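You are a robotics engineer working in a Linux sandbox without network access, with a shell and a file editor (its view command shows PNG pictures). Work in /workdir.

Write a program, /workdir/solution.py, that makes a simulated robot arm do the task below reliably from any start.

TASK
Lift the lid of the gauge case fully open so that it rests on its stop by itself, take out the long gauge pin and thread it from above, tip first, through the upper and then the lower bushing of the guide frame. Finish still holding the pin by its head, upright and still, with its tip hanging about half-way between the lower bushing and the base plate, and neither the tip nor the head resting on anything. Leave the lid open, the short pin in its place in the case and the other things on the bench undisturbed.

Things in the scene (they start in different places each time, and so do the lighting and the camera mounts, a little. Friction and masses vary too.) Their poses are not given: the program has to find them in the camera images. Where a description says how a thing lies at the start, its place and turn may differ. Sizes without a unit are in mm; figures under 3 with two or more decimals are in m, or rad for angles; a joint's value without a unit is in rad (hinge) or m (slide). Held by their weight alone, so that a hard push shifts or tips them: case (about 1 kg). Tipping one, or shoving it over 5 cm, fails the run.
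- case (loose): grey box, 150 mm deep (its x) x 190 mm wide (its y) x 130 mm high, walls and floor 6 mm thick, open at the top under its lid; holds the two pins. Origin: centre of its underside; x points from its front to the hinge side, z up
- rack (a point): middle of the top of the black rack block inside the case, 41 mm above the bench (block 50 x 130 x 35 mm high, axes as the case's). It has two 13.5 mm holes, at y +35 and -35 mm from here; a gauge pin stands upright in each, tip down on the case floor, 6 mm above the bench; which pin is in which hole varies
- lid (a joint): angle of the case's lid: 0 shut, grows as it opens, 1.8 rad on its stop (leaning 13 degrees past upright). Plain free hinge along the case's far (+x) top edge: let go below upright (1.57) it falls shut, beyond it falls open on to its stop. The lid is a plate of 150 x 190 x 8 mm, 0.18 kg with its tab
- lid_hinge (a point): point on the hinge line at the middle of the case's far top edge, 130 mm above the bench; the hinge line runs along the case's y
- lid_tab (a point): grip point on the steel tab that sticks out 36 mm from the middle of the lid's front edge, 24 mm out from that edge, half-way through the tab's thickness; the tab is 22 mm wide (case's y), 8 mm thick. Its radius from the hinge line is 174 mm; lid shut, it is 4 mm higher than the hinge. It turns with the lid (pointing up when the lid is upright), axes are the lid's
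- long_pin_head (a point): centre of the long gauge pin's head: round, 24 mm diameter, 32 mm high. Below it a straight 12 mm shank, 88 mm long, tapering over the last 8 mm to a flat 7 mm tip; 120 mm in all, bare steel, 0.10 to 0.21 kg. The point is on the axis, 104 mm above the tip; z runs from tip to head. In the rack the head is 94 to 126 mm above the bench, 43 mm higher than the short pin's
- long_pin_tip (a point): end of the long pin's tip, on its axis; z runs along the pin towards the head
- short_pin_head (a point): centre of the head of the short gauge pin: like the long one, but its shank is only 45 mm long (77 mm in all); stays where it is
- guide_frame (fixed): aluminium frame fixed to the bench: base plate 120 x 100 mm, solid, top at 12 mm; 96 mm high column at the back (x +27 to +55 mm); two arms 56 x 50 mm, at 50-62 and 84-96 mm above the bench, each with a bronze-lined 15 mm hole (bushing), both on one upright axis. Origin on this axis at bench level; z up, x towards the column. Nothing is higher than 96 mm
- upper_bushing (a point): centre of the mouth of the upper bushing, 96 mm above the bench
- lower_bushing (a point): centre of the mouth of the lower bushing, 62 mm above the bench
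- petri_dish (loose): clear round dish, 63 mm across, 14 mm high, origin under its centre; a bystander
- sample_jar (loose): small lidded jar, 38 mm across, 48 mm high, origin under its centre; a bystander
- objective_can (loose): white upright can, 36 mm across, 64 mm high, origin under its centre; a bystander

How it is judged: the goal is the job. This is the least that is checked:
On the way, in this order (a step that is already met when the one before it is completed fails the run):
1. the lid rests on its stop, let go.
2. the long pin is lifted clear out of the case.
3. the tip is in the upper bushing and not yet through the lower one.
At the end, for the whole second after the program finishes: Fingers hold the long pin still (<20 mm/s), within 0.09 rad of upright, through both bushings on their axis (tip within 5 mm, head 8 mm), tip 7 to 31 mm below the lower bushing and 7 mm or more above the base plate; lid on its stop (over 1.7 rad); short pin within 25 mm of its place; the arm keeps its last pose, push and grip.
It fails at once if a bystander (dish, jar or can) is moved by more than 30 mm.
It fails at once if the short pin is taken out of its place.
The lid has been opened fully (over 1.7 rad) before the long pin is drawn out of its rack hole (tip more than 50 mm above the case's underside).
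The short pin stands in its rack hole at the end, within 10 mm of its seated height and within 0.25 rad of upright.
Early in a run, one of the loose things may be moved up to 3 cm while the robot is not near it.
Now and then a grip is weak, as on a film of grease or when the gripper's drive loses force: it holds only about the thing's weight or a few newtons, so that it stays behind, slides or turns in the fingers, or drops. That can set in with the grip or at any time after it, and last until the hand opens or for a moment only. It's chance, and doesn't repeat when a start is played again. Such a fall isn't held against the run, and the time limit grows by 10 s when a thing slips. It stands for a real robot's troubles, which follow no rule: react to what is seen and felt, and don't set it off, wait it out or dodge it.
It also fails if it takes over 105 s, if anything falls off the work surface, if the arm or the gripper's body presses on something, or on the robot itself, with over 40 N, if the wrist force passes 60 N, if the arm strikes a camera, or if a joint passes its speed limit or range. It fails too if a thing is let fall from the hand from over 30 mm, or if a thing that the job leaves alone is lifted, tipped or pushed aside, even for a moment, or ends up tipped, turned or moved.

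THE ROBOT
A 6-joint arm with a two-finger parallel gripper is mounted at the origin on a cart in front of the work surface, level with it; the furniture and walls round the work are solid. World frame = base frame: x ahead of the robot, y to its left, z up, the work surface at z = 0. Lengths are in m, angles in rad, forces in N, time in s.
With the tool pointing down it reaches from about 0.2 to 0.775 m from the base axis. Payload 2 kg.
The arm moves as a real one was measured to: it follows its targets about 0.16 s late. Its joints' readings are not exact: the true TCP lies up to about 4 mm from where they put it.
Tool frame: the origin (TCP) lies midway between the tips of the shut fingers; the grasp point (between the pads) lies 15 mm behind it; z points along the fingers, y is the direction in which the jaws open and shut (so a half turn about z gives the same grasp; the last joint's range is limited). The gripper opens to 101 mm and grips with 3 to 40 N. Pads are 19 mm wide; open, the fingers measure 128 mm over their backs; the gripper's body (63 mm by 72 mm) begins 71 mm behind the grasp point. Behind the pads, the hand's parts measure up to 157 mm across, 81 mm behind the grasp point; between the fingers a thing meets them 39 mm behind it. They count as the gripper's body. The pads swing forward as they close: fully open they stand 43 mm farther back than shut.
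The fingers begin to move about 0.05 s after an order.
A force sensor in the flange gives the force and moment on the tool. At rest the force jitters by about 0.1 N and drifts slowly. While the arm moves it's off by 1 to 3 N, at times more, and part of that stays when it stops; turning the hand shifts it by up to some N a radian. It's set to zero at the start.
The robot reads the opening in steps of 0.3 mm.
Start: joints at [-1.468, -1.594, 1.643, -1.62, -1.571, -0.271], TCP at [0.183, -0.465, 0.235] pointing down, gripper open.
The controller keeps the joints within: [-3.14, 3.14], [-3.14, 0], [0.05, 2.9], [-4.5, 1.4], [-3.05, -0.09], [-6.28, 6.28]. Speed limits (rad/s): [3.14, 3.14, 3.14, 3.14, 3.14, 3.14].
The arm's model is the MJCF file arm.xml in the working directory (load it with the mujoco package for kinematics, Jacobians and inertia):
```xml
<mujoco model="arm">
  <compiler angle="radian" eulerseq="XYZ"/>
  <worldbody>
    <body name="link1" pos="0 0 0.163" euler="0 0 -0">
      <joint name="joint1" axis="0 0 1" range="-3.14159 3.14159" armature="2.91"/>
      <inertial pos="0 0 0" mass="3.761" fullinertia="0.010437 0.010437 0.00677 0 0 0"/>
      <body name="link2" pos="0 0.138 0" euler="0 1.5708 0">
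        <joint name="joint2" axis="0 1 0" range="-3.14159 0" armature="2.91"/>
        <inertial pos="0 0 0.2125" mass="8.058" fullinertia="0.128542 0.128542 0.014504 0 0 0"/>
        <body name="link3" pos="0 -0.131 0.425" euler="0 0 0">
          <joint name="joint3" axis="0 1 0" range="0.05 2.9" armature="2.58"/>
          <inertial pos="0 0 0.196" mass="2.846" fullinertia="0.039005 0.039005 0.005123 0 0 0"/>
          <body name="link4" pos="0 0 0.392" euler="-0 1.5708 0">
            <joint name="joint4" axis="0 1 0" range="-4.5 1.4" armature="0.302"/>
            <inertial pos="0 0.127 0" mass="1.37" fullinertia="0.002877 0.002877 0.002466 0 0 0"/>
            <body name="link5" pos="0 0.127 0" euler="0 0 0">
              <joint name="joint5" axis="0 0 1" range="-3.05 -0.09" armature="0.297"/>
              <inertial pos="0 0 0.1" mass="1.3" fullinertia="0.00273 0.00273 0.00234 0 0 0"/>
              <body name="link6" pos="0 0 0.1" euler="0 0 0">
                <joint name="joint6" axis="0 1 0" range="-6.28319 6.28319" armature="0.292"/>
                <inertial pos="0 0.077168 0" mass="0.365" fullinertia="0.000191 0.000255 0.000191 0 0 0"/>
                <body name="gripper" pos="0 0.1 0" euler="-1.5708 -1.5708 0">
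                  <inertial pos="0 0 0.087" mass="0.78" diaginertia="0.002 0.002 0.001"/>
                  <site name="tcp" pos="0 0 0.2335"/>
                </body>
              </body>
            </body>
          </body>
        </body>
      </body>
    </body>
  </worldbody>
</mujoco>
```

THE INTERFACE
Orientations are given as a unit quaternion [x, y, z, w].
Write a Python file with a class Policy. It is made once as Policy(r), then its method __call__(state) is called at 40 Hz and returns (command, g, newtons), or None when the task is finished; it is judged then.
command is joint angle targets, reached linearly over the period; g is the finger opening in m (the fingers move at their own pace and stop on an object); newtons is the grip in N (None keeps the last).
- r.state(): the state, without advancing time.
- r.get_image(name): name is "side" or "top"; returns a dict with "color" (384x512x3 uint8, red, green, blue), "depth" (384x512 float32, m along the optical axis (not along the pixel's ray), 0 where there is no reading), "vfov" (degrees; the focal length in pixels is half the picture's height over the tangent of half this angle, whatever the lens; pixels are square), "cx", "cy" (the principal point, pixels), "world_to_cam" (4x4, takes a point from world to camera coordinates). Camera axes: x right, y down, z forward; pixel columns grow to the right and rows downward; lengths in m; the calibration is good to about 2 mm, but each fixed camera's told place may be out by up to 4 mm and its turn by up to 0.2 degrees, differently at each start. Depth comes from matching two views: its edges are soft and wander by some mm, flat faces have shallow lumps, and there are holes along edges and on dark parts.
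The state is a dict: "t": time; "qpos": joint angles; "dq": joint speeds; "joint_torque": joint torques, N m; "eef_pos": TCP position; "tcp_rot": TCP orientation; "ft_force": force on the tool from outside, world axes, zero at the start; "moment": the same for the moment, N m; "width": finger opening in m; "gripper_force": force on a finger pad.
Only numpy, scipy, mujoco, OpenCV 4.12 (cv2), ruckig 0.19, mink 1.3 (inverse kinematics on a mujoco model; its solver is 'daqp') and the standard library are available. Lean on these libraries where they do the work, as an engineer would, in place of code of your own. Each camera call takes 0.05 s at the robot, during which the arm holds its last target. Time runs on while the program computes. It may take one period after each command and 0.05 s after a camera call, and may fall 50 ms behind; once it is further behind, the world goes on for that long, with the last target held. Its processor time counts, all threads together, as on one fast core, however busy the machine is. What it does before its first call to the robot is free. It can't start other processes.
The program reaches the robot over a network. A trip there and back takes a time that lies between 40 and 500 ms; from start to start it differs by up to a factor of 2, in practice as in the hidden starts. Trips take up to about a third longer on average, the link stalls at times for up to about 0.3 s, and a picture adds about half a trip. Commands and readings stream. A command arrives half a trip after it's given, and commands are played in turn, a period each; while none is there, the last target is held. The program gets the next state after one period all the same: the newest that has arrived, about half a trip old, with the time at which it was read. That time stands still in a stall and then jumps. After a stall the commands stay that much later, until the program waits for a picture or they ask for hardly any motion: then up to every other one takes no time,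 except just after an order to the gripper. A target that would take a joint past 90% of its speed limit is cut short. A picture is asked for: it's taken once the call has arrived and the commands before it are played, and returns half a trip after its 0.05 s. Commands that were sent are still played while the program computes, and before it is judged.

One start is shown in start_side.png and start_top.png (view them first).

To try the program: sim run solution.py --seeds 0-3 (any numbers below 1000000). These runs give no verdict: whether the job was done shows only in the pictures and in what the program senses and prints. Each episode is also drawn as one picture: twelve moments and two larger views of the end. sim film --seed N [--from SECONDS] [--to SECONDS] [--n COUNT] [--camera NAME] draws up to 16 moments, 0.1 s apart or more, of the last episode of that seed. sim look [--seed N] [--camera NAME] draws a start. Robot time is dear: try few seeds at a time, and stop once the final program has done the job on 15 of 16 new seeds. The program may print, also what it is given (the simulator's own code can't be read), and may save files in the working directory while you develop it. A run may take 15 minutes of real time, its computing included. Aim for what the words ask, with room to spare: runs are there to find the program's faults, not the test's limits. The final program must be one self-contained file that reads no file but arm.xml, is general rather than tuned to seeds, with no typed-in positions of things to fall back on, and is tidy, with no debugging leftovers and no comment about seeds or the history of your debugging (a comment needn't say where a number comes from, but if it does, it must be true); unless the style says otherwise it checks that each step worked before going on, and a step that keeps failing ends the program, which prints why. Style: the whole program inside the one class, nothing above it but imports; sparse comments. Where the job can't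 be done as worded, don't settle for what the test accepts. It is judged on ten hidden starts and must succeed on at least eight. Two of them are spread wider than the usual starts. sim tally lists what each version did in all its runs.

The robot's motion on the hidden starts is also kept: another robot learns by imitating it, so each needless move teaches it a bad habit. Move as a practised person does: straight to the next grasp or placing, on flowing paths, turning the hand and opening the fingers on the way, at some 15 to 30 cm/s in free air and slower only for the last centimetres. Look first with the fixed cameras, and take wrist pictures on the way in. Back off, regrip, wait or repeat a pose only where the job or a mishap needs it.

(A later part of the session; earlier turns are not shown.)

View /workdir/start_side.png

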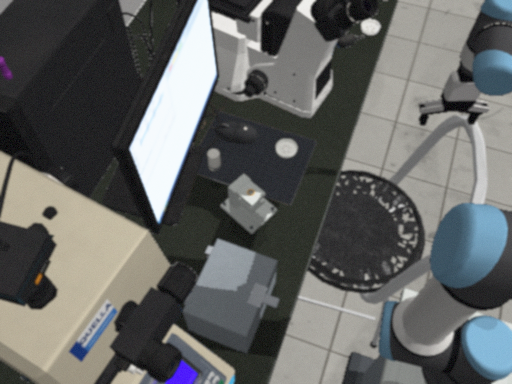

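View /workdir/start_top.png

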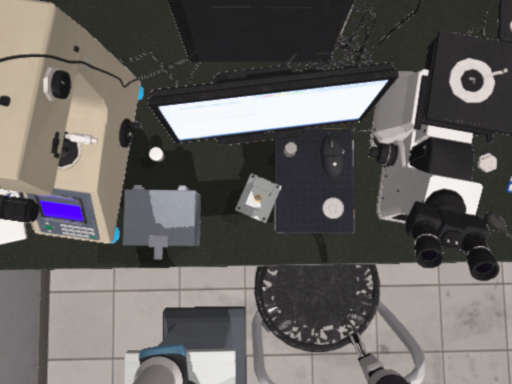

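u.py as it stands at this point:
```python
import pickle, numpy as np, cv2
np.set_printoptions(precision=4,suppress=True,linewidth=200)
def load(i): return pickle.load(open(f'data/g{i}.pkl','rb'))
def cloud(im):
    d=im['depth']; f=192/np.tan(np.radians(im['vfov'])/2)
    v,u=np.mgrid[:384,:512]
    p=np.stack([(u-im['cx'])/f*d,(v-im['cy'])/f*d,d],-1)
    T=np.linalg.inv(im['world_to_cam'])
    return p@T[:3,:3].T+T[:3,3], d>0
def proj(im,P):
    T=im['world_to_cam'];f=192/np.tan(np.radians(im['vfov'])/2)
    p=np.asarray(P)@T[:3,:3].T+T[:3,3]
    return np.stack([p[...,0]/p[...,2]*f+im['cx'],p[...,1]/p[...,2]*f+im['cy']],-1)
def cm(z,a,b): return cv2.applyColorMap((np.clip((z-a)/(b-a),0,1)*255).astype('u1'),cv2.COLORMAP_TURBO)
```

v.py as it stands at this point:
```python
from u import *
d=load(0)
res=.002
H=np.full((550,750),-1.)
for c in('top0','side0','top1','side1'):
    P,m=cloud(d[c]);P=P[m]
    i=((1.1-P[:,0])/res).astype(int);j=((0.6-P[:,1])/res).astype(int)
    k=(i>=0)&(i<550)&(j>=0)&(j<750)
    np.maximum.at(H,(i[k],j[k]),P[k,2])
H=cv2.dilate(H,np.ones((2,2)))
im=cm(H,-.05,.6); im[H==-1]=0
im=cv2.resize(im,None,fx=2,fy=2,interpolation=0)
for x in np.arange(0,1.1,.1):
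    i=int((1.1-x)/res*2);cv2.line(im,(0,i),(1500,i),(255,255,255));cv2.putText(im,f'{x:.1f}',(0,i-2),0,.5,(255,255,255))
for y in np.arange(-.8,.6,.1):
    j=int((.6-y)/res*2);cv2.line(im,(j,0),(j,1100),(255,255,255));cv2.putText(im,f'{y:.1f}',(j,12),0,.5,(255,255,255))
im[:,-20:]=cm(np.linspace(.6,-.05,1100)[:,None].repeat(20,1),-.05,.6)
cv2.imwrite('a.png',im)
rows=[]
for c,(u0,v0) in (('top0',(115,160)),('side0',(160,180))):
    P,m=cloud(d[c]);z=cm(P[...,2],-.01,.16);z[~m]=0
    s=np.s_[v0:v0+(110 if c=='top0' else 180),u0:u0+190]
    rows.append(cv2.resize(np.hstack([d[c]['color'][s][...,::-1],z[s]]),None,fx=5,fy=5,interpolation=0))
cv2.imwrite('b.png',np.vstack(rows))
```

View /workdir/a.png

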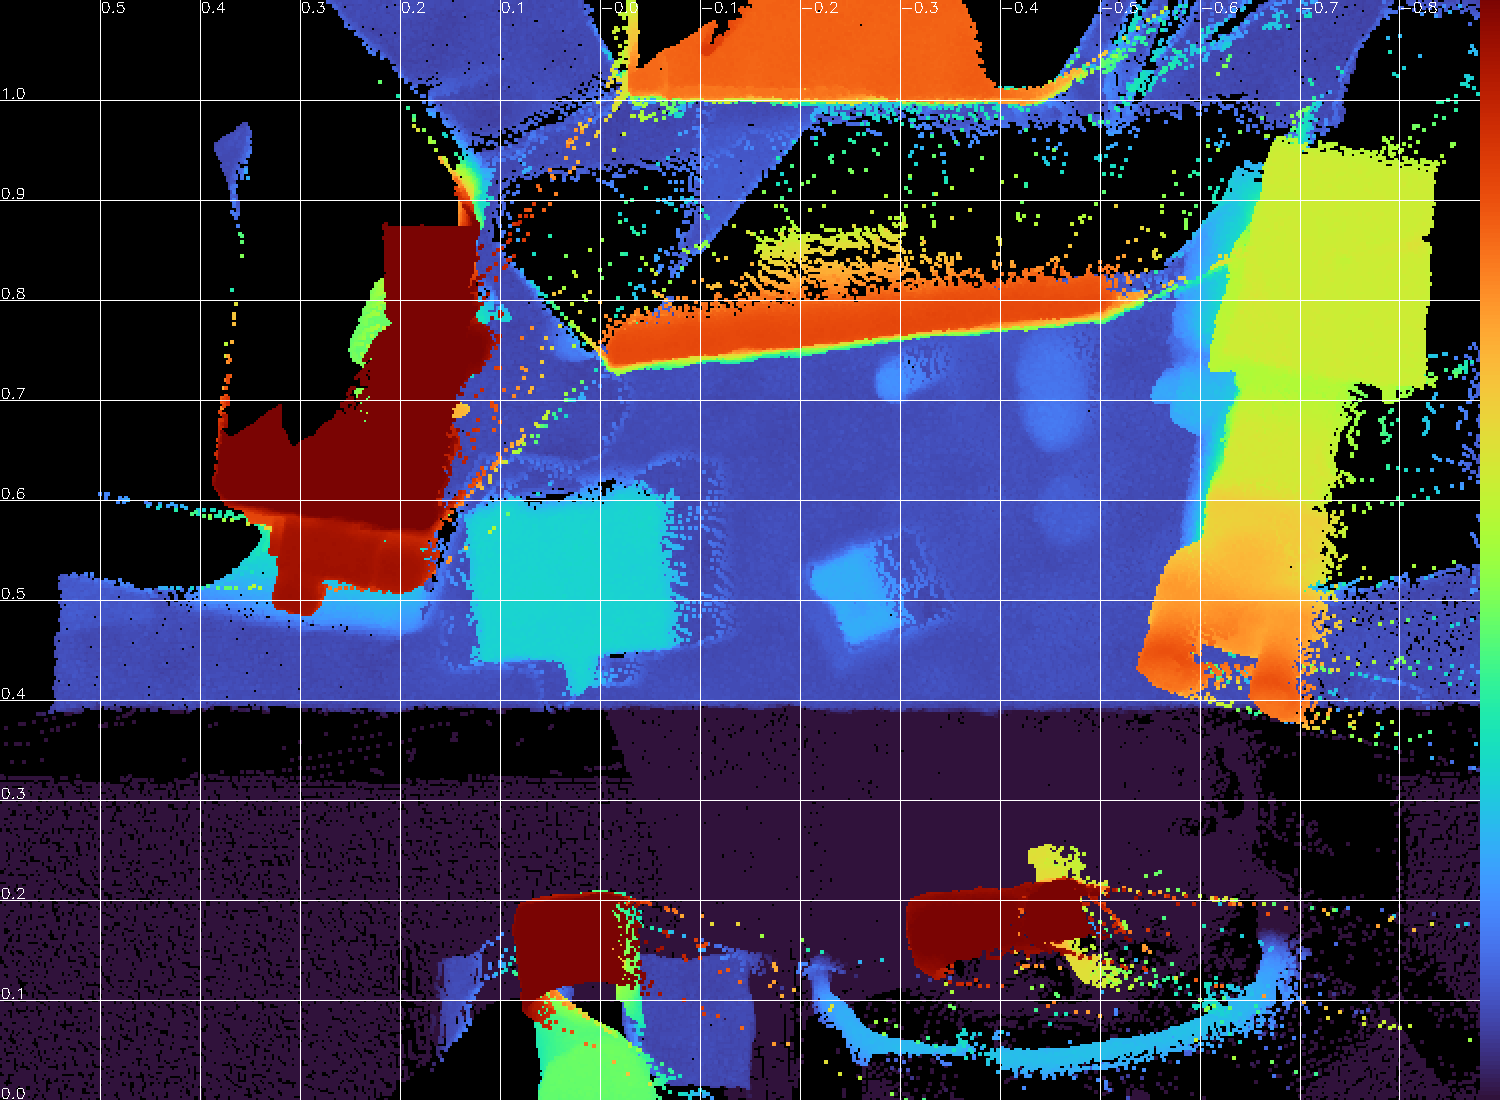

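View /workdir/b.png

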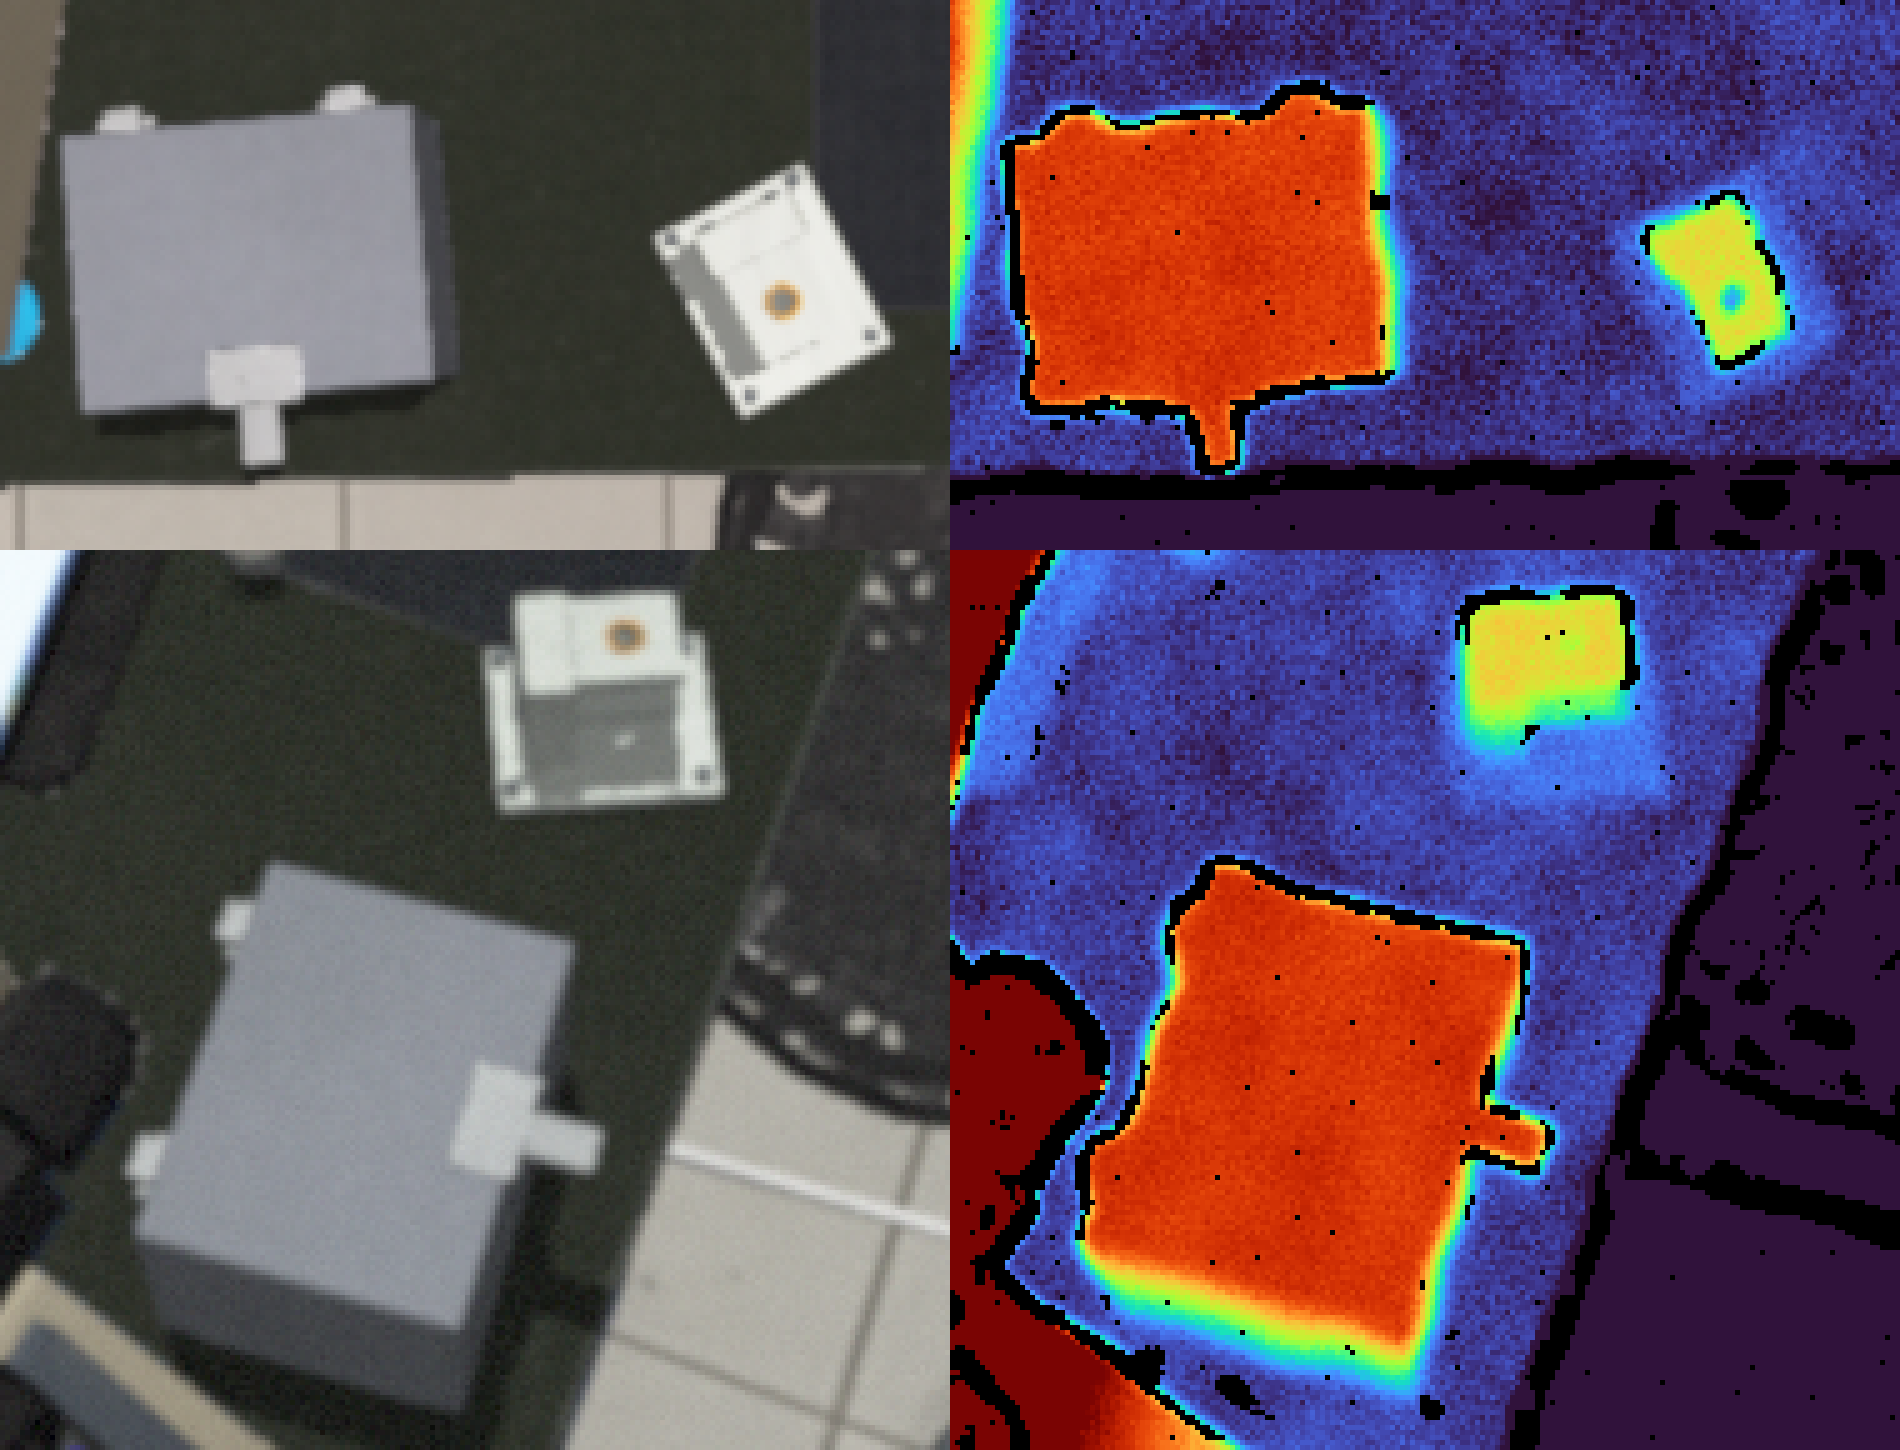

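```bash
cd /workdir; cat > v.py <<'E'
from u import *
rows=[]
for i in range(6):
    d=load(i);row=[]
    for c in('top0','top1','side0'):
        im=d[c];P,m=cloud(im)
        w=m&(P[...,0]>.4)&(P[...,0]<.75)&(P[...,1]<.15)&(P[...,1]>-.5)
        b=P[w&(abs(P[...,2])<.015)]
        co=np.linalg.lstsq(np.c_[b[:,:2]-[.55,-.1],np.ones(len(b))],b[:,2],rcond=None)[0]
        lid=P[w&(abs(P[...,2]-.138)<.012)]
        k=cv2.erode((w&(abs(P[...,2]-.096)<.012)).astype('u1'),np.ones((5,5)))
        n,l,s,ce=cv2.connectedComponentsWithStats(k);j=1+np.argmax(s[1:,4])
        print(i,c,co,np.median(b[:,2]).round(4),np.median(lid[:,2]).round(4)-.138,np.median(P[l==j][:,2])-.096, np.median(lid,0)[:2],np.median(P[l==j],0)[:2])
        u,v=ce[j].astype(int)
        if c!='top1':row.append(cv2.resize(im['color'][v-20:v+20,u-20:u+20,::-1],None,fx=10,fy=10,interpolation=0))
    rows.append(np.hstack(row))
cv2.imwrite('a.png',np.hstack([np.vstack(rows[:3]),np.vstack(rows[3:])]))
# furniture: min distance in y for each x,z
Ps=np.vstack([cloud(load(i)[c])[0][cloud(load(i)[c])[1]] for i in range(6) for c in('top0','side0')])
print('instrument y by z(rows) x(cols)')
for z in np.arange(.15,.8,.05):
    print(round(z,2),[round(float(np.percentile(q[:,1],3)),3) if len(q:=Ps[(abs(Ps[:,2]-z-.025)<.025)&(abs(Ps[:,0]-x)<.025)&(Ps[:,1]>.06)])>30 else None for x in np.arange(.4,.8,.05)])
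print('monitor x')
for z in np.arange(.15,.6,.05):
    print(round(z,2),[round(float(np.percentile(q[:,0],3)),3) if len(q:=Ps[(abs(Ps[:,2]-z-.025)<.025)&(abs(Ps[:,1]-y)<.025)&(Ps[:,0]>.6)])>30 else None for y in np.arange(.05,-.5,-.1)])
E
python v.py
```

View /workdir/a.png

```text
0 top0 [ 0.0019 -0.0054 -0.0025] -0.0022 -0.001700000000000007 -0.003300922852001037 [0.519 0.032] [ 0.5175 -0.2429]
0 top1 [-0.0016 -0.0049 -0.0022] -0.0021 -0.0023000000000000242 -0.002510020872302815 [0.5191 0.0297] [ 0.5199 -0.2456]
0 side0 [-0.0025 -0.0038  0.0012] 0.0011 0.0 -0.0008441269514504468 [0.5184 0.035 ] [ 0.5138 -0.2479]
1 top0 [ 0.0079 -0.0036  0.    ] 0.0002 -0.0005000000000000004 0.0008413202767567352 [ 0.5746 -0.0375] [ 0.6223 -0.2802]
1 top1 [ 0.01   -0.004   0.0003] 0.0005 -0.00040000000000001146 -0.0006118571268152462 [ 0.575  -0.0368] [ 0.6272 -0.283 ]
1 side0 [ 0.0039 -0.0033  0.0008] 0.0005 -0.0005000000000000004 -0.0010817754373592392 [ 0.563  -0.0218] [ 0.6068 -0.2791]
2 top0 [ 0.0028 -0.0073  0.0054] 0.0061 0.0040999999999999925 0.0013475347290865247 [ 0.5741 -0.0274] [ 0.6441 -0.2426]
2 top1 [ 0.0039 -0.0079  0.0055] 0.0063 0.003699999999999981 0.002816467095663605 [ 0.5732 -0.0278] [ 0.6416 -0.2453]
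2 side0 [ 0.013  -0.007   0.0014] 0.0011 0.0005999999999999894 -3.838307334316782e-05 [ 0.5674 -0.0164] [ 0.6445 -0.2414]
3 top0 [ 0.0054 -0.0046 -0.0028] -0.0025 -0.003300000000000025 -0.0018692744957163054 [0.5535 0.0345] [ 0.5804 -0.1744]
3 top1 [ 0.0063 -0.0038 -0.0026] -0.0024 -0.002600000000000019 -0.0008048395642673845 [0.5537 0.0324] [ 0.5771 -0.1741]
3 side0 [ 0.0117  0.0009 -0.0054] -0.0065 -0.006500000000000006 -0.007482292105312288 [0.548  0.0447] [ 0.573  -0.1622]
4 top0 [ 0.0021 -0.0055 -0.0014] -0.0012 -0.0022000000000000075 -0.002574336624641488 [ 0.5723 -0.0485] [ 0.5507 -0.3614]
4 top1 [ 0.0031 -0.0048 -0.0011] -0.0011 -0.0022000000000000075 -0.002964322514228651 [ 0.5724 -0.0485] [ 0.553  -0.3615]
4 side0 [ 0.0071 -0.0029 -0.0036] -0.0042 -0.0050000000000000044 -0.0078030351874230075 [ 0.5722 -0.0421] [ 0.568  -0.3537]
5 top0 [ 0.0039 -0.0068 -0.0029] -0.0025 -0.003700000000000009 -0.0026454884362556996 [0.5378 0.0233] [ 0.5069 -0.2538]
5 top1 [ 0.0018 -0.0072 -0.0029] -0.0025 -0.0039000000000000146 -0.0025303558563581074 [0.5381 0.0236] [ 0.5108 -0.2579]
5 side0 [ 0.0021 -0.0023  0.004 ] 0.0041 0.001899999999999985 0.0024365878230792892 [0.532  0.0341] [ 0.4944 -0.2535]
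instrument y by z(rows) x(cols)
0.15 [None, None, None, 0.181, 0.164, 0.156, 0.149, 0.118]
0.2 [None, None, None, 0.199, 0.175, 0.167, 0.157, 0.149]
0.25 [None, None, None, 0.141, 0.14, 0.089, 0.163, 0.164]
0.3 [None, None, None, 0.164, 0.101, None, 0.137, None]
0.35 [None, None, None, 0.19, 0.126, None, 0.132, None]
0.4 [None, None, 0.232, 0.179, 0.13, None, 0.095, 0.078]
0.45 [None, None, 0.185, 0.158, 0.169, 0.143, 0.111, 0.125]
0.5 [None, None, 0.183, 0.168, 0.159, 0.142, 0.142, 0.119]
0.55 [None, None, 0.188, 0.181, 0.163, 0.15, 0.147, 0.113]
0.6 [None, None, None, 0.174, 0.171, 0.163, 0.151, 0.13]
0.65 [None, None, None, None, None, 0.248, 0.23, 0.153]
0.7 [None, None, None, None, 0.284, 0.262, 0.209, 0.178]
0.75 [None, None, None, None, None, 0.278, 0.231, None]
monitor x
0.15 [0.601, 0.731, 0.741, 0.754, 0.765, 0.773]
0.2 [None, 0.732, 0.743, 0.754, 0.765, 0.773]
0.25 [None, 0.734, 0.746, 0.756, 0.766, 0.776]
0.3 [None, 0.737, 0.747, 0.759, 0.767, 0.778]
0.35 [None, 0.738, 0.749, 0.76, 0.77, 0.779]
0.4 [0.819, 0.74, 0.75, 0.761, 0.772, 0.78]
0.45 [0.811, 0.742, 0.753, 0.765, 0.774, 0.783]
0.5 [None, None, None, None, None, None]
0.55 [None, None, None, None, None, None]
```

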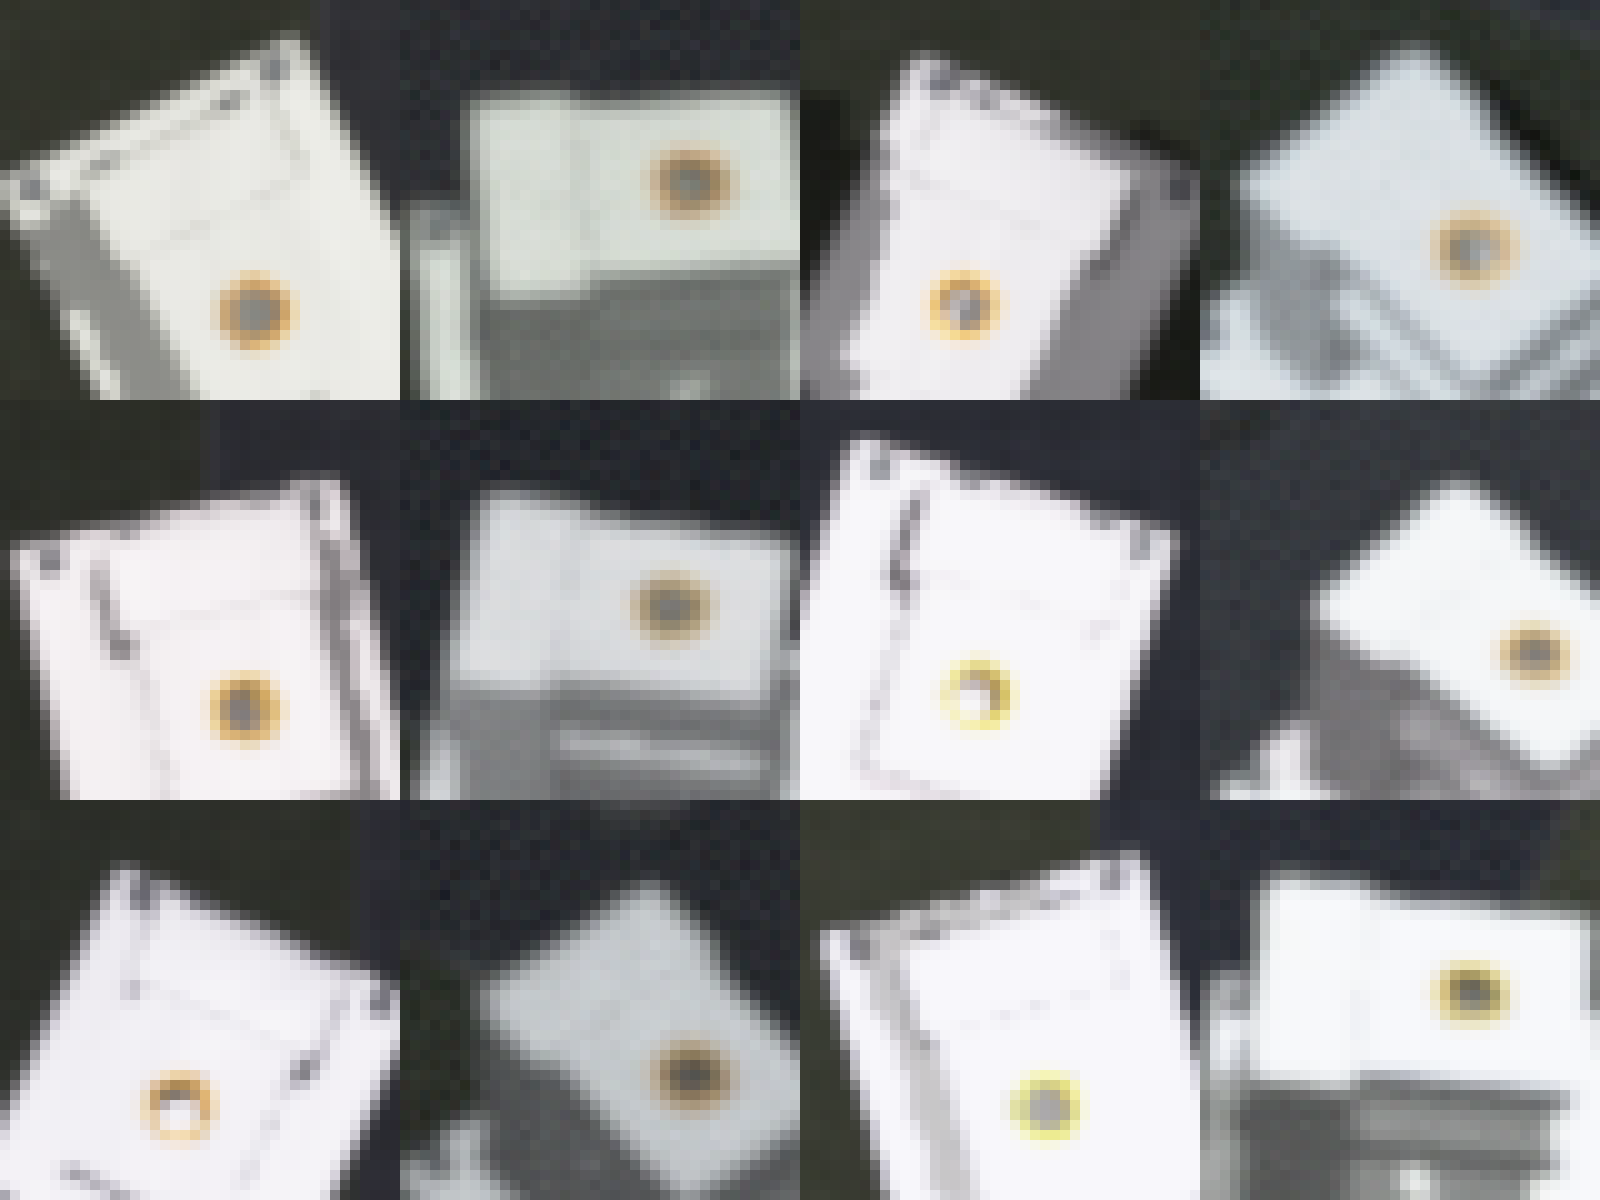

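```bash
cd /workdir; cat > solution.py <<'E'
import cv2
import mink
import mujoco
import numpy as np
import ruckig
from scipy.interpolate import BSpline
from scipy.ndimage import map_coordinates
from scipy.optimize import minimize
from scipy.spatial.transform import Rotation


class Policy:
    """Opens the gauge case and threads the long pin through the guide frame.

    A hand pose is [x, y, z, yaw, tilt] of the point between the pads; a case pose is [x, y, yaw].
    """

    DT = 0.025
    PAD = 0.017
    UP = np.array([0.0, 0.0, 1.0])
    LID_TOP = 0.138
    MOUTH = 0.096
    TILT = 0.25

    def __init__(self, r):
        cv2.setNumThreads(1)
        self.r = r
        self.model = mujoco.MjModel.from_xml_path("arm.xml")
        self.arm = mink.Configuration(self.model)
        self.task = mink.FrameTask("tcp", "site", position_cost=1.0, orientation_cost=0.3)
        self.limits = [mink.ConfigurationLimit(self.model)]
        self.pixels = np.mgrid[:384, :512][::-1].astype(np.float32)
        self.shift = {"top": np.zeros(3), "side": np.zeros(3)}
        self.opening, self.grip = 0.1, None
        self.job = None

    def __call__(self, state):
        self.state = state
        if self.job is None:
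            self.arm.update(np.array(state["qpos"]))
            self.pose = self.hand()
            self.job = self.run()
        try:
            next(self.job)
        except StopIteration:
            return None
        except RuntimeError as why:
            print("Stopped:", why)
            return None
        return self.arm.q.copy(), self.opening, self.grip

    # Motion

    @staticmethod
    def turn(yaw, tilt=0.0):
        return Rotation.from_euler("ZY", [yaw, -tilt]).as_matrix()

    def hand(self):
        axes = Rotation.from_quat(self.state["tcp_rot"]).as_matrix()
        yaw = np.arctan2(axes[0, 1], -axes[1, 1])
        tilt = np.arcsin(axes[2, 0])
        return np.r_[self.state["eef_pos"] - self.PAD * axes[:, 2], yaw, tilt]

    def aim(self, pose):
        self.pose = np.array(pose)
        axes = self.turn(*pose[3:]) * [1, -1, -1]
        self.task.set_target(mink.SE3.from_rotation_and_translation(
            mink.SO3.from_matrix(axes), pose[:3] + self.PAD * axes[:, 2]))
        for _ in range(2):
            rate = mink.solve_ik(self.arm, [self.task], self.DT, "daqp", damping=1e-6, limits=self.limits)
            self.arm.integrate_inplace(rate, self.DT)

    def curve(self, *poses):
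        """Smooth path from the present target to the last pose, drawn towards the others."""
        points = np.array([self.pose, *poses])
        k = min(2, len(poses))
        knots = np.r_[np.zeros(k), np.linspace(0, 1, len(points) - k + 1), np.ones(k)]
        return BSpline(knots, points, k)(np.linspace(0, 1, 200))

    def follow(self, path, speed, stop=None):
        """Run along a path; speed may depend on the pose. False if stop() broke it off."""
        steps = np.linalg.norm(np.diff(path, axis=0) * [1, 1, 1, 0.12, 0.12], axis=1)
        along = np.r_[0, np.cumsum(steps)]
        timer, now, out = ruckig.Ruckig(1, self.DT), ruckig.InputParameter(1), ruckig.OutputParameter(1)
        now.current_position, now.target_position = [0.0], [along[-1]]
        now.max_acceleration, now.max_jerk = [0.7], [5.0]
        result = ruckig.Result.Working
        while result == ruckig.Result.Working:
            if stop and stop():
                return False
            now.max_velocity = [speed(self.pose) if callable(speed) else speed]
            result = timer.update(now, out)
            out.pass_to_input(now)
            self.aim(np.array([np.interp(out.new_position[0], along, column) for column in path.T]))
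            yield
        return True

    def until(self, done, seconds):
        for _ in range(round(seconds / self.DT)):
            if done():
                return True
            yield
        return False

    def settle(self, within=0.0005):
        yield from self.until(lambda: np.linalg.norm(self.hand()[:3] - self.pose[:3]) < within, 1.2)

    def close(self, newtons):
        """Shut the fingers and return the width at which they come to rest."""
        start, widths = self.state["width"], {}
        self.opening, self.grip = 0.0, newtons

        def rested():
            widths[self.state["t"]] = self.state["width"]
            last = list(widths.values())[-4:]
            return len(last) == 4 and last[-1] < start - 0.002 and np.ptp(last) < 0.0004

        yield from self.until(rested, 2.5)
        return self.state["width"]

    # Vision

    def look(self, name):
        view = dict(self.r.get_image(name), name=name)
        view["focal"] = 192 / np.tan(np.radians(view["vfov"]) / 2)
        to_world = np.linalg.inv(view["world_to_cam"])
        view["axes"], view["eye"] = to_world[:3, :3], to_world[:3, 3] + self.shift[name]
        u, v = self.pixels
        rays = np.dstack([(u - view["cx"]) / view["focal"], (v - view["cy"]) / view["focal"], np.ones_like(u)])
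        seen = view["depth"] > 0
        view["cloud"] = (rays[seen] * view["depth"][seen, None]) @ view["axes"].T + view["eye"]
        view["color"] = view["color"].astype(np.float32)
        return view

    def move_camera(self, view, offset):
        self.shift[view["name"]] += offset
        view["eye"] += offset
        view["cloud"] += offset

    @staticmethod
    def sample(view, points, key="color"):
        p = (points - view["eye"]) @ view["axes"]
        u = p[..., 0] / p[..., 2] * view["focal"] + view["cx"]
        v = p[..., 1] / p[..., 2] * view["focal"] + view["cy"]
        u, v = np.atleast_2d(u.astype(np.float32), v.astype(np.float32))
        return cv2.remap(view[key], u, v, cv2.INTER_LINEAR if key == "color" else cv2.INTER_NEAREST)

    @staticmethod
    def slabs(view, height, opening):
        """Rectangles (centre, short side, long side, heading of the short side) of flat tops within reach."""
        cell = 0.004
        p = view["cloud"][abs(view["cloud"][:, 2] - height) < 0.014]
        p = p[np.hypot(p[:, 0], p[:, 1]) < 0.9]
        grid = np.zeros((451, 451), np.uint8)
        column, row = np.round((p[:, :2] + 0.9) / cell).astype(int).T
        grid[row, column] = 1
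        grid = cv2.morphologyEx(grid, cv2.MORPH_CLOSE, np.ones((3, 3), np.uint8))
        grid = cv2.morphologyEx(grid, cv2.MORPH_OPEN, cv2.getStructuringElement(cv2.MORPH_ELLIPSE, (opening,) * 2))
        found = []
        for outline in cv2.findContours(grid, cv2.RETR_EXTERNAL, cv2.CHAIN_APPROX_SIMPLE)[0]:
            centre, (a, b), angle = cv2.minAreaRect(outline)
            heading = (np.radians(angle + 90 * (a > b)) + np.pi / 2) % np.pi - np.pi / 2
            found.append((np.array(centre) * cell - 0.9, min(a, b) * cell, max(a, b) * cell, heading))
        return found

    def on_case(self, case, points):
        return np.asarray(points) @ self.turn(case[2]).T + [case[0], case[1], 0]

    def find_case(self, view):
        """Rough pose of the shut lid from depth, or None."""
        fits = [(abs(a - 0.15) + abs(b - 0.19), np.r_[c, heading])
                for c, a, b, heading in self.slabs(view, self.LID_TOP, 13)]
        misfit, case = min(fits, key=lambda fit: fit[0], default=(1, None))
        return case if misfit < 0.045 else None

    def level(self, view, case):
        """The lid's known height gives the camera's error in height."""
        p = view["cloud"]
        p = p[(np.hypot(*(p[:, :2] - case[:2]).T) < 0.055) & (abs(p[:, 2] - self.LID_TOP) < 0.015)]
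        if len(p) > 100:
            self.move_camera(view, self.UP * (self.LID_TOP - np.median(p[:, 2])))

    def fit_case(self, view, case):
        """Pull the shut lid's outline on to its edges in the colour picture."""
        s = np.linspace(-0.92, 0.92, 40)
        rim = np.vstack([np.c_[np.full(40, k), s] for k in (-1, 1)] + [np.c_[s, np.full(40, k)] for k in (-1, 1)])
        normal = np.c_[np.trunc(rim), np.zeros(160)]
        rim = np.c_[rim * [0.075, 0.095], np.full(160, self.LID_TOP)]
        paint = np.median(self.sample(view, self.on_case(case, rim * [0.6, 0.6, 1]))[0], axis=0)

        def cost(step, gap):
            pair = self.on_case(case + step * [1, 1, 10], np.array([rim - gap * normal, rim + gap * normal]))
            inside, outside = np.minimum(np.linalg.norm(self.sample(view, pair) - paint, axis=2), np.linalg.norm(paint) * 0.7)
            return np.mean(inside - outside)

        def contrast(step, gap):
            pair = self.on_case(case + step * [1, 1, 10], np.array([rim - gap * normal, rim + gap * normal]))
            inside, outside = self.sample(view, pair)
            return -np.mean(np.linalg.norm(inside - outside, axis=1))

        step = np.zeros(3)
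        for f, gap in ((cost, 0.006), (contrast, 0.002)):
            step = minimize(f, step, args=(gap,), method="Nelder-Mead", options=dict(
                initial_simplex=step + np.vstack([np.zeros(3), np.eye(3) * gap / 2]), xatol=1e-4, fatol=0.1)).x
        return case + step * [1, 1, 10]

    def fit_bushing(self, view, near, reach):
        """Centre of the bronze ring near a place, and how well it matches."""
        cell, half = 0.0005, 32
        n = half + round(reach / cell)
        x, y = np.mgrid[-n:n + 1, -n:n + 1] * cell
        red, green, blue = cv2.split(self.sample(view, np.dstack([x + near[0], y + near[1], 0 * x + self.MOUTH])))
        radius = np.hypot(*np.mgrid[-half:half + 1, -half:half + 1]) * cell
        ring = np.exp(-0.5 * ((radius - 0.0093) / 0.0022) ** 2).astype(np.float32)
        match = cv2.matchTemplate((red + green) / 2 - blue, ring, cv2.TM_CCOEFF_NORMED)
        best = np.array(np.unravel_index(match.argmax(), match.shape))
        return np.r_[near[:2] + (best + half - n) * cell, self.MOUTH], match.max()

    def find_bushing(self, view):
        fits = [self.fit_bushing(view, c, 0.03) for c, a, b, _ in self.slabs(view, self.MOUTH, 7)
                if 0.035 < a < 0.08 and 0.06 < b < 0.11]
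        bushing, match = max(fits, key=lambda fit: fit[1], default=(None, 0))
        return bushing if match > 0.6 else None
E
cat > v.py <<'E'
from u import *
from solution import Policy
import time
class R:
    def get_image(s,n): return s.d[n+s.k]
for i in range(6):
  for k in '01':
    r=R();r.d=load(i);r.k=k;p=Policy(r)
    t=time.process_time()
    top,side=p.look('top'),p.look('side')
    c=p.find_case(top);p.level(top,c);p.level(side,c)
    a,b=p.fit_case(top,c),p.fit_case(side,c)
    B=p.find_bushing(top);B2,m=p.fit_bushing(side,B,.02)
    print(i,a,(c-a)*1e3,(b-a)*1e3,B[:2],(B2-B)[:2]*1e3,round(p.fit_bushing(top,B,.002)[1],2),round(m,2),round(time.process_time()-t,3))
E
python v.py
```

```text
Traceback (most recent call last):
  File "/workdir/v.py", line 13, in <module>
    B=p.find_bushing(top);B2,m=p.fit_bushing(side,B,.02)
                               ~~~~~~~~~~~~~^^^^^^^^^^^^
  File "/workdir/solution.py", line 212, in fit_bushing
    red, green, blue = cv2.split(self.sample(view, np.dstack([x + near[0], y + near[1], 0 * x + self.MOUTH])))
                                                                  ~~~~^^^
TypeError: 'NoneType' object is not subscriptable
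```

```bash
cd /workdir; sed -i 's/^    B=p.find_bushing(top);/    print([(c,round(a,3),round(b,3),p.fit_bushing(top,c,.03)) for c,a,b,_ in p.slabs(top,.096,7)])\n    B=p.find_bushing(top)\n    if B is None: continue\n    /' v.py; python v.py
```

```text
[(array([0.504, 0.306]), 0.024, 0.044, (array([0.48 , 0.333, 0.096]), np.float32(0.36937812))), (array([0.4974, 0.2501]), 0.026, 0.052, (array([0.4954, 0.2386, 0.096 ]), np.float32(0.3855032))), (array([ 0.5172, -0.2436]), 0.043, 0.046, (array([ 0.4897, -0.2561,  0.096 ]), np.float32(0.8928899))), (array([ 0.097, -0.653]), 0.028, 0.042, (array([ 0.121 , -0.6295,  0.096 ]), np.float32(0.39054075)))]
[(array([0.4958, 0.265 ]), 0.035, 0.097, (array([0.4958, 0.239 , 0.096 ]), np.float32(0.40057606))), (array([ 0.5176, -0.2472]), 0.047, 0.05, (array([ 0.4901, -0.2562,  0.096 ]), np.float32(0.89441586))), (array([ 0.06 , -0.264]), 0.023, 0.023, (array([ 0.057, -0.266,  0.096]), np.float32(0.31023583)))]
[(array([0.518, 0.342]), 0.028, 0.044, (array([0.52 , 0.345, 0.096]), np.float32(0.39671072))), (array([0.5  , 0.238]), 0.032, 0.108, (array([0.4755, 0.263 , 0.096 ]), np.float32(0.36309344))), (array([ 0.6241, -0.2823]), 0.049, 0.051, (array([ 0.5946, -0.2908,  0.096 ]), np.float32(0.7740001))), (array([ 0.101, -0.657]), 0.028, 0.031, (array([ 0.127, -0.634,  0.096]), np.float32(0.4014893)))]
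[(array([0.514, 0.33 ]), 0.025, 0.035, (array([0.52 , 0.345, 0.096]), np.float32(0.407311))), (array([0.5005, 0.2423]), 0.032, 0.116, (array([0.4705, 0.2283, 0.096 ]), np.float32(0.35772184))), (array([ 0.6088, -0.2886]), 0.054, 0.081, (array([ 0.5948, -0.2911,  0.096 ]), np.float32(0.76993096))), (array([ 0.102, -0.654]), 0.023, 0.028, (array([ 0.092, -0.684,  0.096]), np.float32(0.4023058)))]
1 [ 0.5742 -0.0354 -0.1954] [ 0.3996 -2.659  30.2178] [-6.7341  4.9128 -2.1035] [ 0.5948 -0.2911] [-6.5  5.5] 0.77 0.8 0.58
[(array([0.512, 0.352]), 0.023, 0.023, (array([0.515, 0.338, 0.096]), np.float32(0.42550775))), (array([0.498, 0.228]), 0.028, 0.104, (array([0.5255, 0.198 , 0.096 ]), np.float32(0.37301603))), (array([ 0.641, -0.245]), 0.048, 0.051, (array([ 0.6145, -0.2345,  0.096 ]), np.float32(0.8107547))), (array([ 0.076, -0.264]), 0.023, 0.023, (array([ 0.061, -0.234,  0.096]), np.float32(0.34078777))), (array([ 0.1004, -0.6566]), 0.026, 0.042, (array([ 0.1179, -0.6311,  0.096 ]), np.float32(0.34759948)))]
[(array([0.496, 0.252]), 0.032, 0.072, (array([0.466, 0.222, 0.096]), np.float32(0.3733631))), (array([0.497, 0.191]), 0.028, 0.031, (array([0.4785, 0.187 , 0.096 ]), np.float32(0.50993377))), (array([ 0.628, -0.238]), 0.05, 0.077, (array([ 0.6145, -0.2345,  0.096 ]), np.float32(0.8137773))), (array([ 0.072, -0.268]), 0.023, 0.023, (array([ 0.0905, -0.29  ,  0.096 ]), np.float32(0.31139678))), (array([ 0.097, -0.657]), 0.028, 0.048, (array([ 0.126 , -0.6405,  0.096 ]), np.float32(0.33281797)))]
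2 [ 0.5721 -0.0256  0.108 ] [ 3.9221 -2.2166  9.1505] [ 0.9697  2.2488 -1.4161] [ 0.6145 -0.2345] [1.5 0.5] 0.81 0.78 0.654
[(array([0.5154, 0.3356]), 0.028, 0.04, (array([0.5199, 0.3481, 0.096 ]), np.float32(0.42318803))), (array([0.502, 0.202]), 0.023, 0.028, (array([0.482, 0.195, 0.096]), np.float32(0.50303555))), (array([ 0.5764, -0.1732]), 0.055, 0.055, (array([ 0.5519, -0.1617,  0.096 ]), np.float32(0.86103266))), (array([ 0.068, -0.268]), 0.023, 0.023, (array([ 0.098, -0.274,  0.096]), np.float32(0.3078364))), (array([ 0.1 , -0.66]), 0.023, 0.023, (array([ 0.124, -0.635,  0.096]), np.float32(0.35492685)))]
[(array([0.516, 0.334]), 0.025, 0.025, (array([0.52  , 0.3475, 0.096 ]), np.float32(0.41484714))), (array([0.508, 0.298]), 0.025, 0.025, (array([0.478, 0.282, 0.096]), np.float32(0.36139852))), (array([0.504, 0.254]), 0.025, 0.025, (array([0.4745, 0.26  , 0.096 ]), np.float32(0.3935178))), (array([0.5, 0.2]), 0.024, 0.032, (array([0.482, 0.195, 0.096]), np.float32(0.50415754))), (array([ 0.576, -0.174]), 0.048, 0.054, (array([ 0.5515, -0.162 ,  0.096 ]), np.float32(0.8606196))), (array([ 0.068, -0.268]), 0.023, 0.023, (array([ 0.0865, -0.297 ,  0.096 ]), np.float32(0.31770733))), (array([ 0.103, -0.659]), 0.028, 0.042, (array([ 0.1285, -0.6355,  0.096 ]), np.float32(0.3522737)))]
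[(array([0.51, 0.34]), 0.028, 0.04, (array([0.5135, 0.344 , 0.096 ]), np.float32(0.40465525))), (array([0.4929, 0.2501]), 0.027, 0.06, (array([0.4719, 0.2771, 0.096 ]), np.float32(0.37175488))), (array([0.496, 0.2  ]), 0.023, 0.023, (array([0.478, 0.193, 0.096]), np.float32(0.4836655))), (array([ 0.5512, -0.3596]), 0.052, 0.054, (array([ 0.5252, -0.3496,  0.096 ]), np.float32(0.773528))), (array([ 0.092, -0.654]), 0.031, 0.031, (array([ 0.1195, -0.634 ,  0.096 ]), np.float32(0.36184683)))]
[(array([0.5108, 0.3382]), 0.03, 0.053, (array([0.5138, 0.3442, 0.096 ]), np.float32(0.4106449))), (array([0.4955, 0.2098]), 0.026, 0.052, (array([0.478 , 0.1933, 0.096 ]), np.float32(0.4878042))), (array([ 0.508, -0.36 ]), 0.023, 0.023, (array([ 0.5255, -0.3495,  0.096 ]), np.float32(0.7720953))), (array([ 0.554, -0.36 ]), 0.044, 0.048, (array([ 0.5255, -0.3495,  0.096 ]), np.float32(0.7720992))), (array([ 0.093, -0.655]), 0.031, 0.034, (array([ 0.113, -0.633,  0.096]), np.float32(0.38613537)))]
[(array([0.516, 0.36 ]), 0.023, 0.023, (array([0.516, 0.345, 0.096]), np.float32(0.44382352))), (array([0.508, 0.304]), 0.023, 0.023, (array([0.478, 0.294, 0.096]), np.float32(0.37106904))), (array([0.502, 0.196]), 0.028, 0.04, (array([0.479 , 0.1925, 0.096 ]), np.float32(0.49301034))), (array([ 0.5084, -0.2552]), 0.042, 0.049, (array([ 0.4789, -0.2637,  0.096 ]), np.float32(0.8009317)))]
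[(array([0.5071, 0.2798]), 0.032, 0.096, (array([0.4776, 0.2943, 0.096 ]), np.float32(0.38289118))), (array([0.498, 0.196]), 0.028, 0.04, (array([0.4795, 0.1925, 0.096 ]), np.float32(0.48699206))), (array([ 0.51 , -0.256]), 0.043, 0.053, (array([ 0.48  , -0.2635,  0.096 ]), np.float32(0.77173775)))]
```

```bash
cd /workdir; python - <<'E'
s=open('solution.py').read()
s=s.replace('''c, 0.03) for c, a, b, _ in self.slabs(view, self.MOUTH, 7)
                if 0.035 < a < 0.08 and 0.06 < b < 0.11]''','''c, 0.04) for c, a, b, _ in self.slabs(view, self.MOUTH, 5)
                if a > 0.035 and b < 0.12]''')
open('solution.py','w').write(s)
E
sed -i '/^    print(\[(c/d' v.py; python v.py
```

```text
0 [0.5182 0.0328 0.0766] [ -2.2893   0.4362 -10.003 ] [ 2.2107 -5.9216 -0.0065] [ 0.49   -0.2565] [ 2. -7.] 0.89 0.85 0.691
0 [0.5183 0.0329 0.0774] [-1.2442 -1.2369 22.2959] [ 2.1222 -5.7194 -0.9045] [ 0.4898 -0.2561] [ 2.  -6.5] 0.9 0.86 0.677
1 [ 0.5745 -0.0353 -0.1948] [ 0.958  -3.9523 29.6527] [-7.1847  5.1744 -1.2193] [ 0.5945 -0.2909] [-6.5  5.5] 0.77 0.8 0.601
1 [ 0.5742 -0.0354 -0.1954] [ 0.3996 -2.659  30.2178] [-6.7341  4.9128 -2.1035] [ 0.5944 -0.2909] [-6.  5.] 0.77 0.8 0.613
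2 [ 0.572  -0.0256  0.1064] [ 1.3643 -1.1831 -3.3599] [ 0.7886  2.6511 -0.422 ] [ 0.6144 -0.2344] [1.5 1. ] 0.81 0.78 0.57
2 [ 0.5721 -0.0256  0.108 ] [ 3.9221 -2.2166  9.1505] [ 0.9697  2.2488 -1.4161] [ 0.6143 -0.2345] [1.5 0.5] 0.81 0.78 0.57
3 [ 0.5522  0.035  -0.1629] [-1.3849 -3.3334 -7.8435] [1.3914 3.3194 6.4058] [ 0.5519 -0.1617] [2.5 2.5] 0.86 0.86 0.683
3 [ 0.5519  0.035  -0.163 ] [  2.1863  -2.6583 -34.3588] [1.686  3.2673 5.9044] [ 0.5519 -0.1617] [2.5 2.5] 0.86 0.85 0.589
4 [ 0.5724 -0.0492 -0.1712] [-0.7392 -1.9272 34.1824] [ 3.5814 -1.8142  0.9909] [ 0.5253 -0.3496] [ 5.5 -4. ] 0.77 0.69 0.554
4 [ 0.5725 -0.0492 -0.1707] [  1.1126  -0.7348 -14.6404] [ 3.5277 -1.8779  1.3964] [ 0.5251 -0.3494] [ 6.  -4.5] 0.77 0.69 0.598
5 [ 0.5354  0.0243 -0.0515] [ 2.5891 -2.3209 51.5142] [-1.1762  0.9903  3.338 ] [ 0.479  -0.2639] [0. 1.] 0.8 0.64 0.688
5 [ 0.5354  0.0242 -0.0522] [  2.0907  -1.9455 -14.3989] [-1.152   1.304   2.8675] [ 0.4789 -0.2637] [0.  1.5] 0.8 0.64 0.475
```

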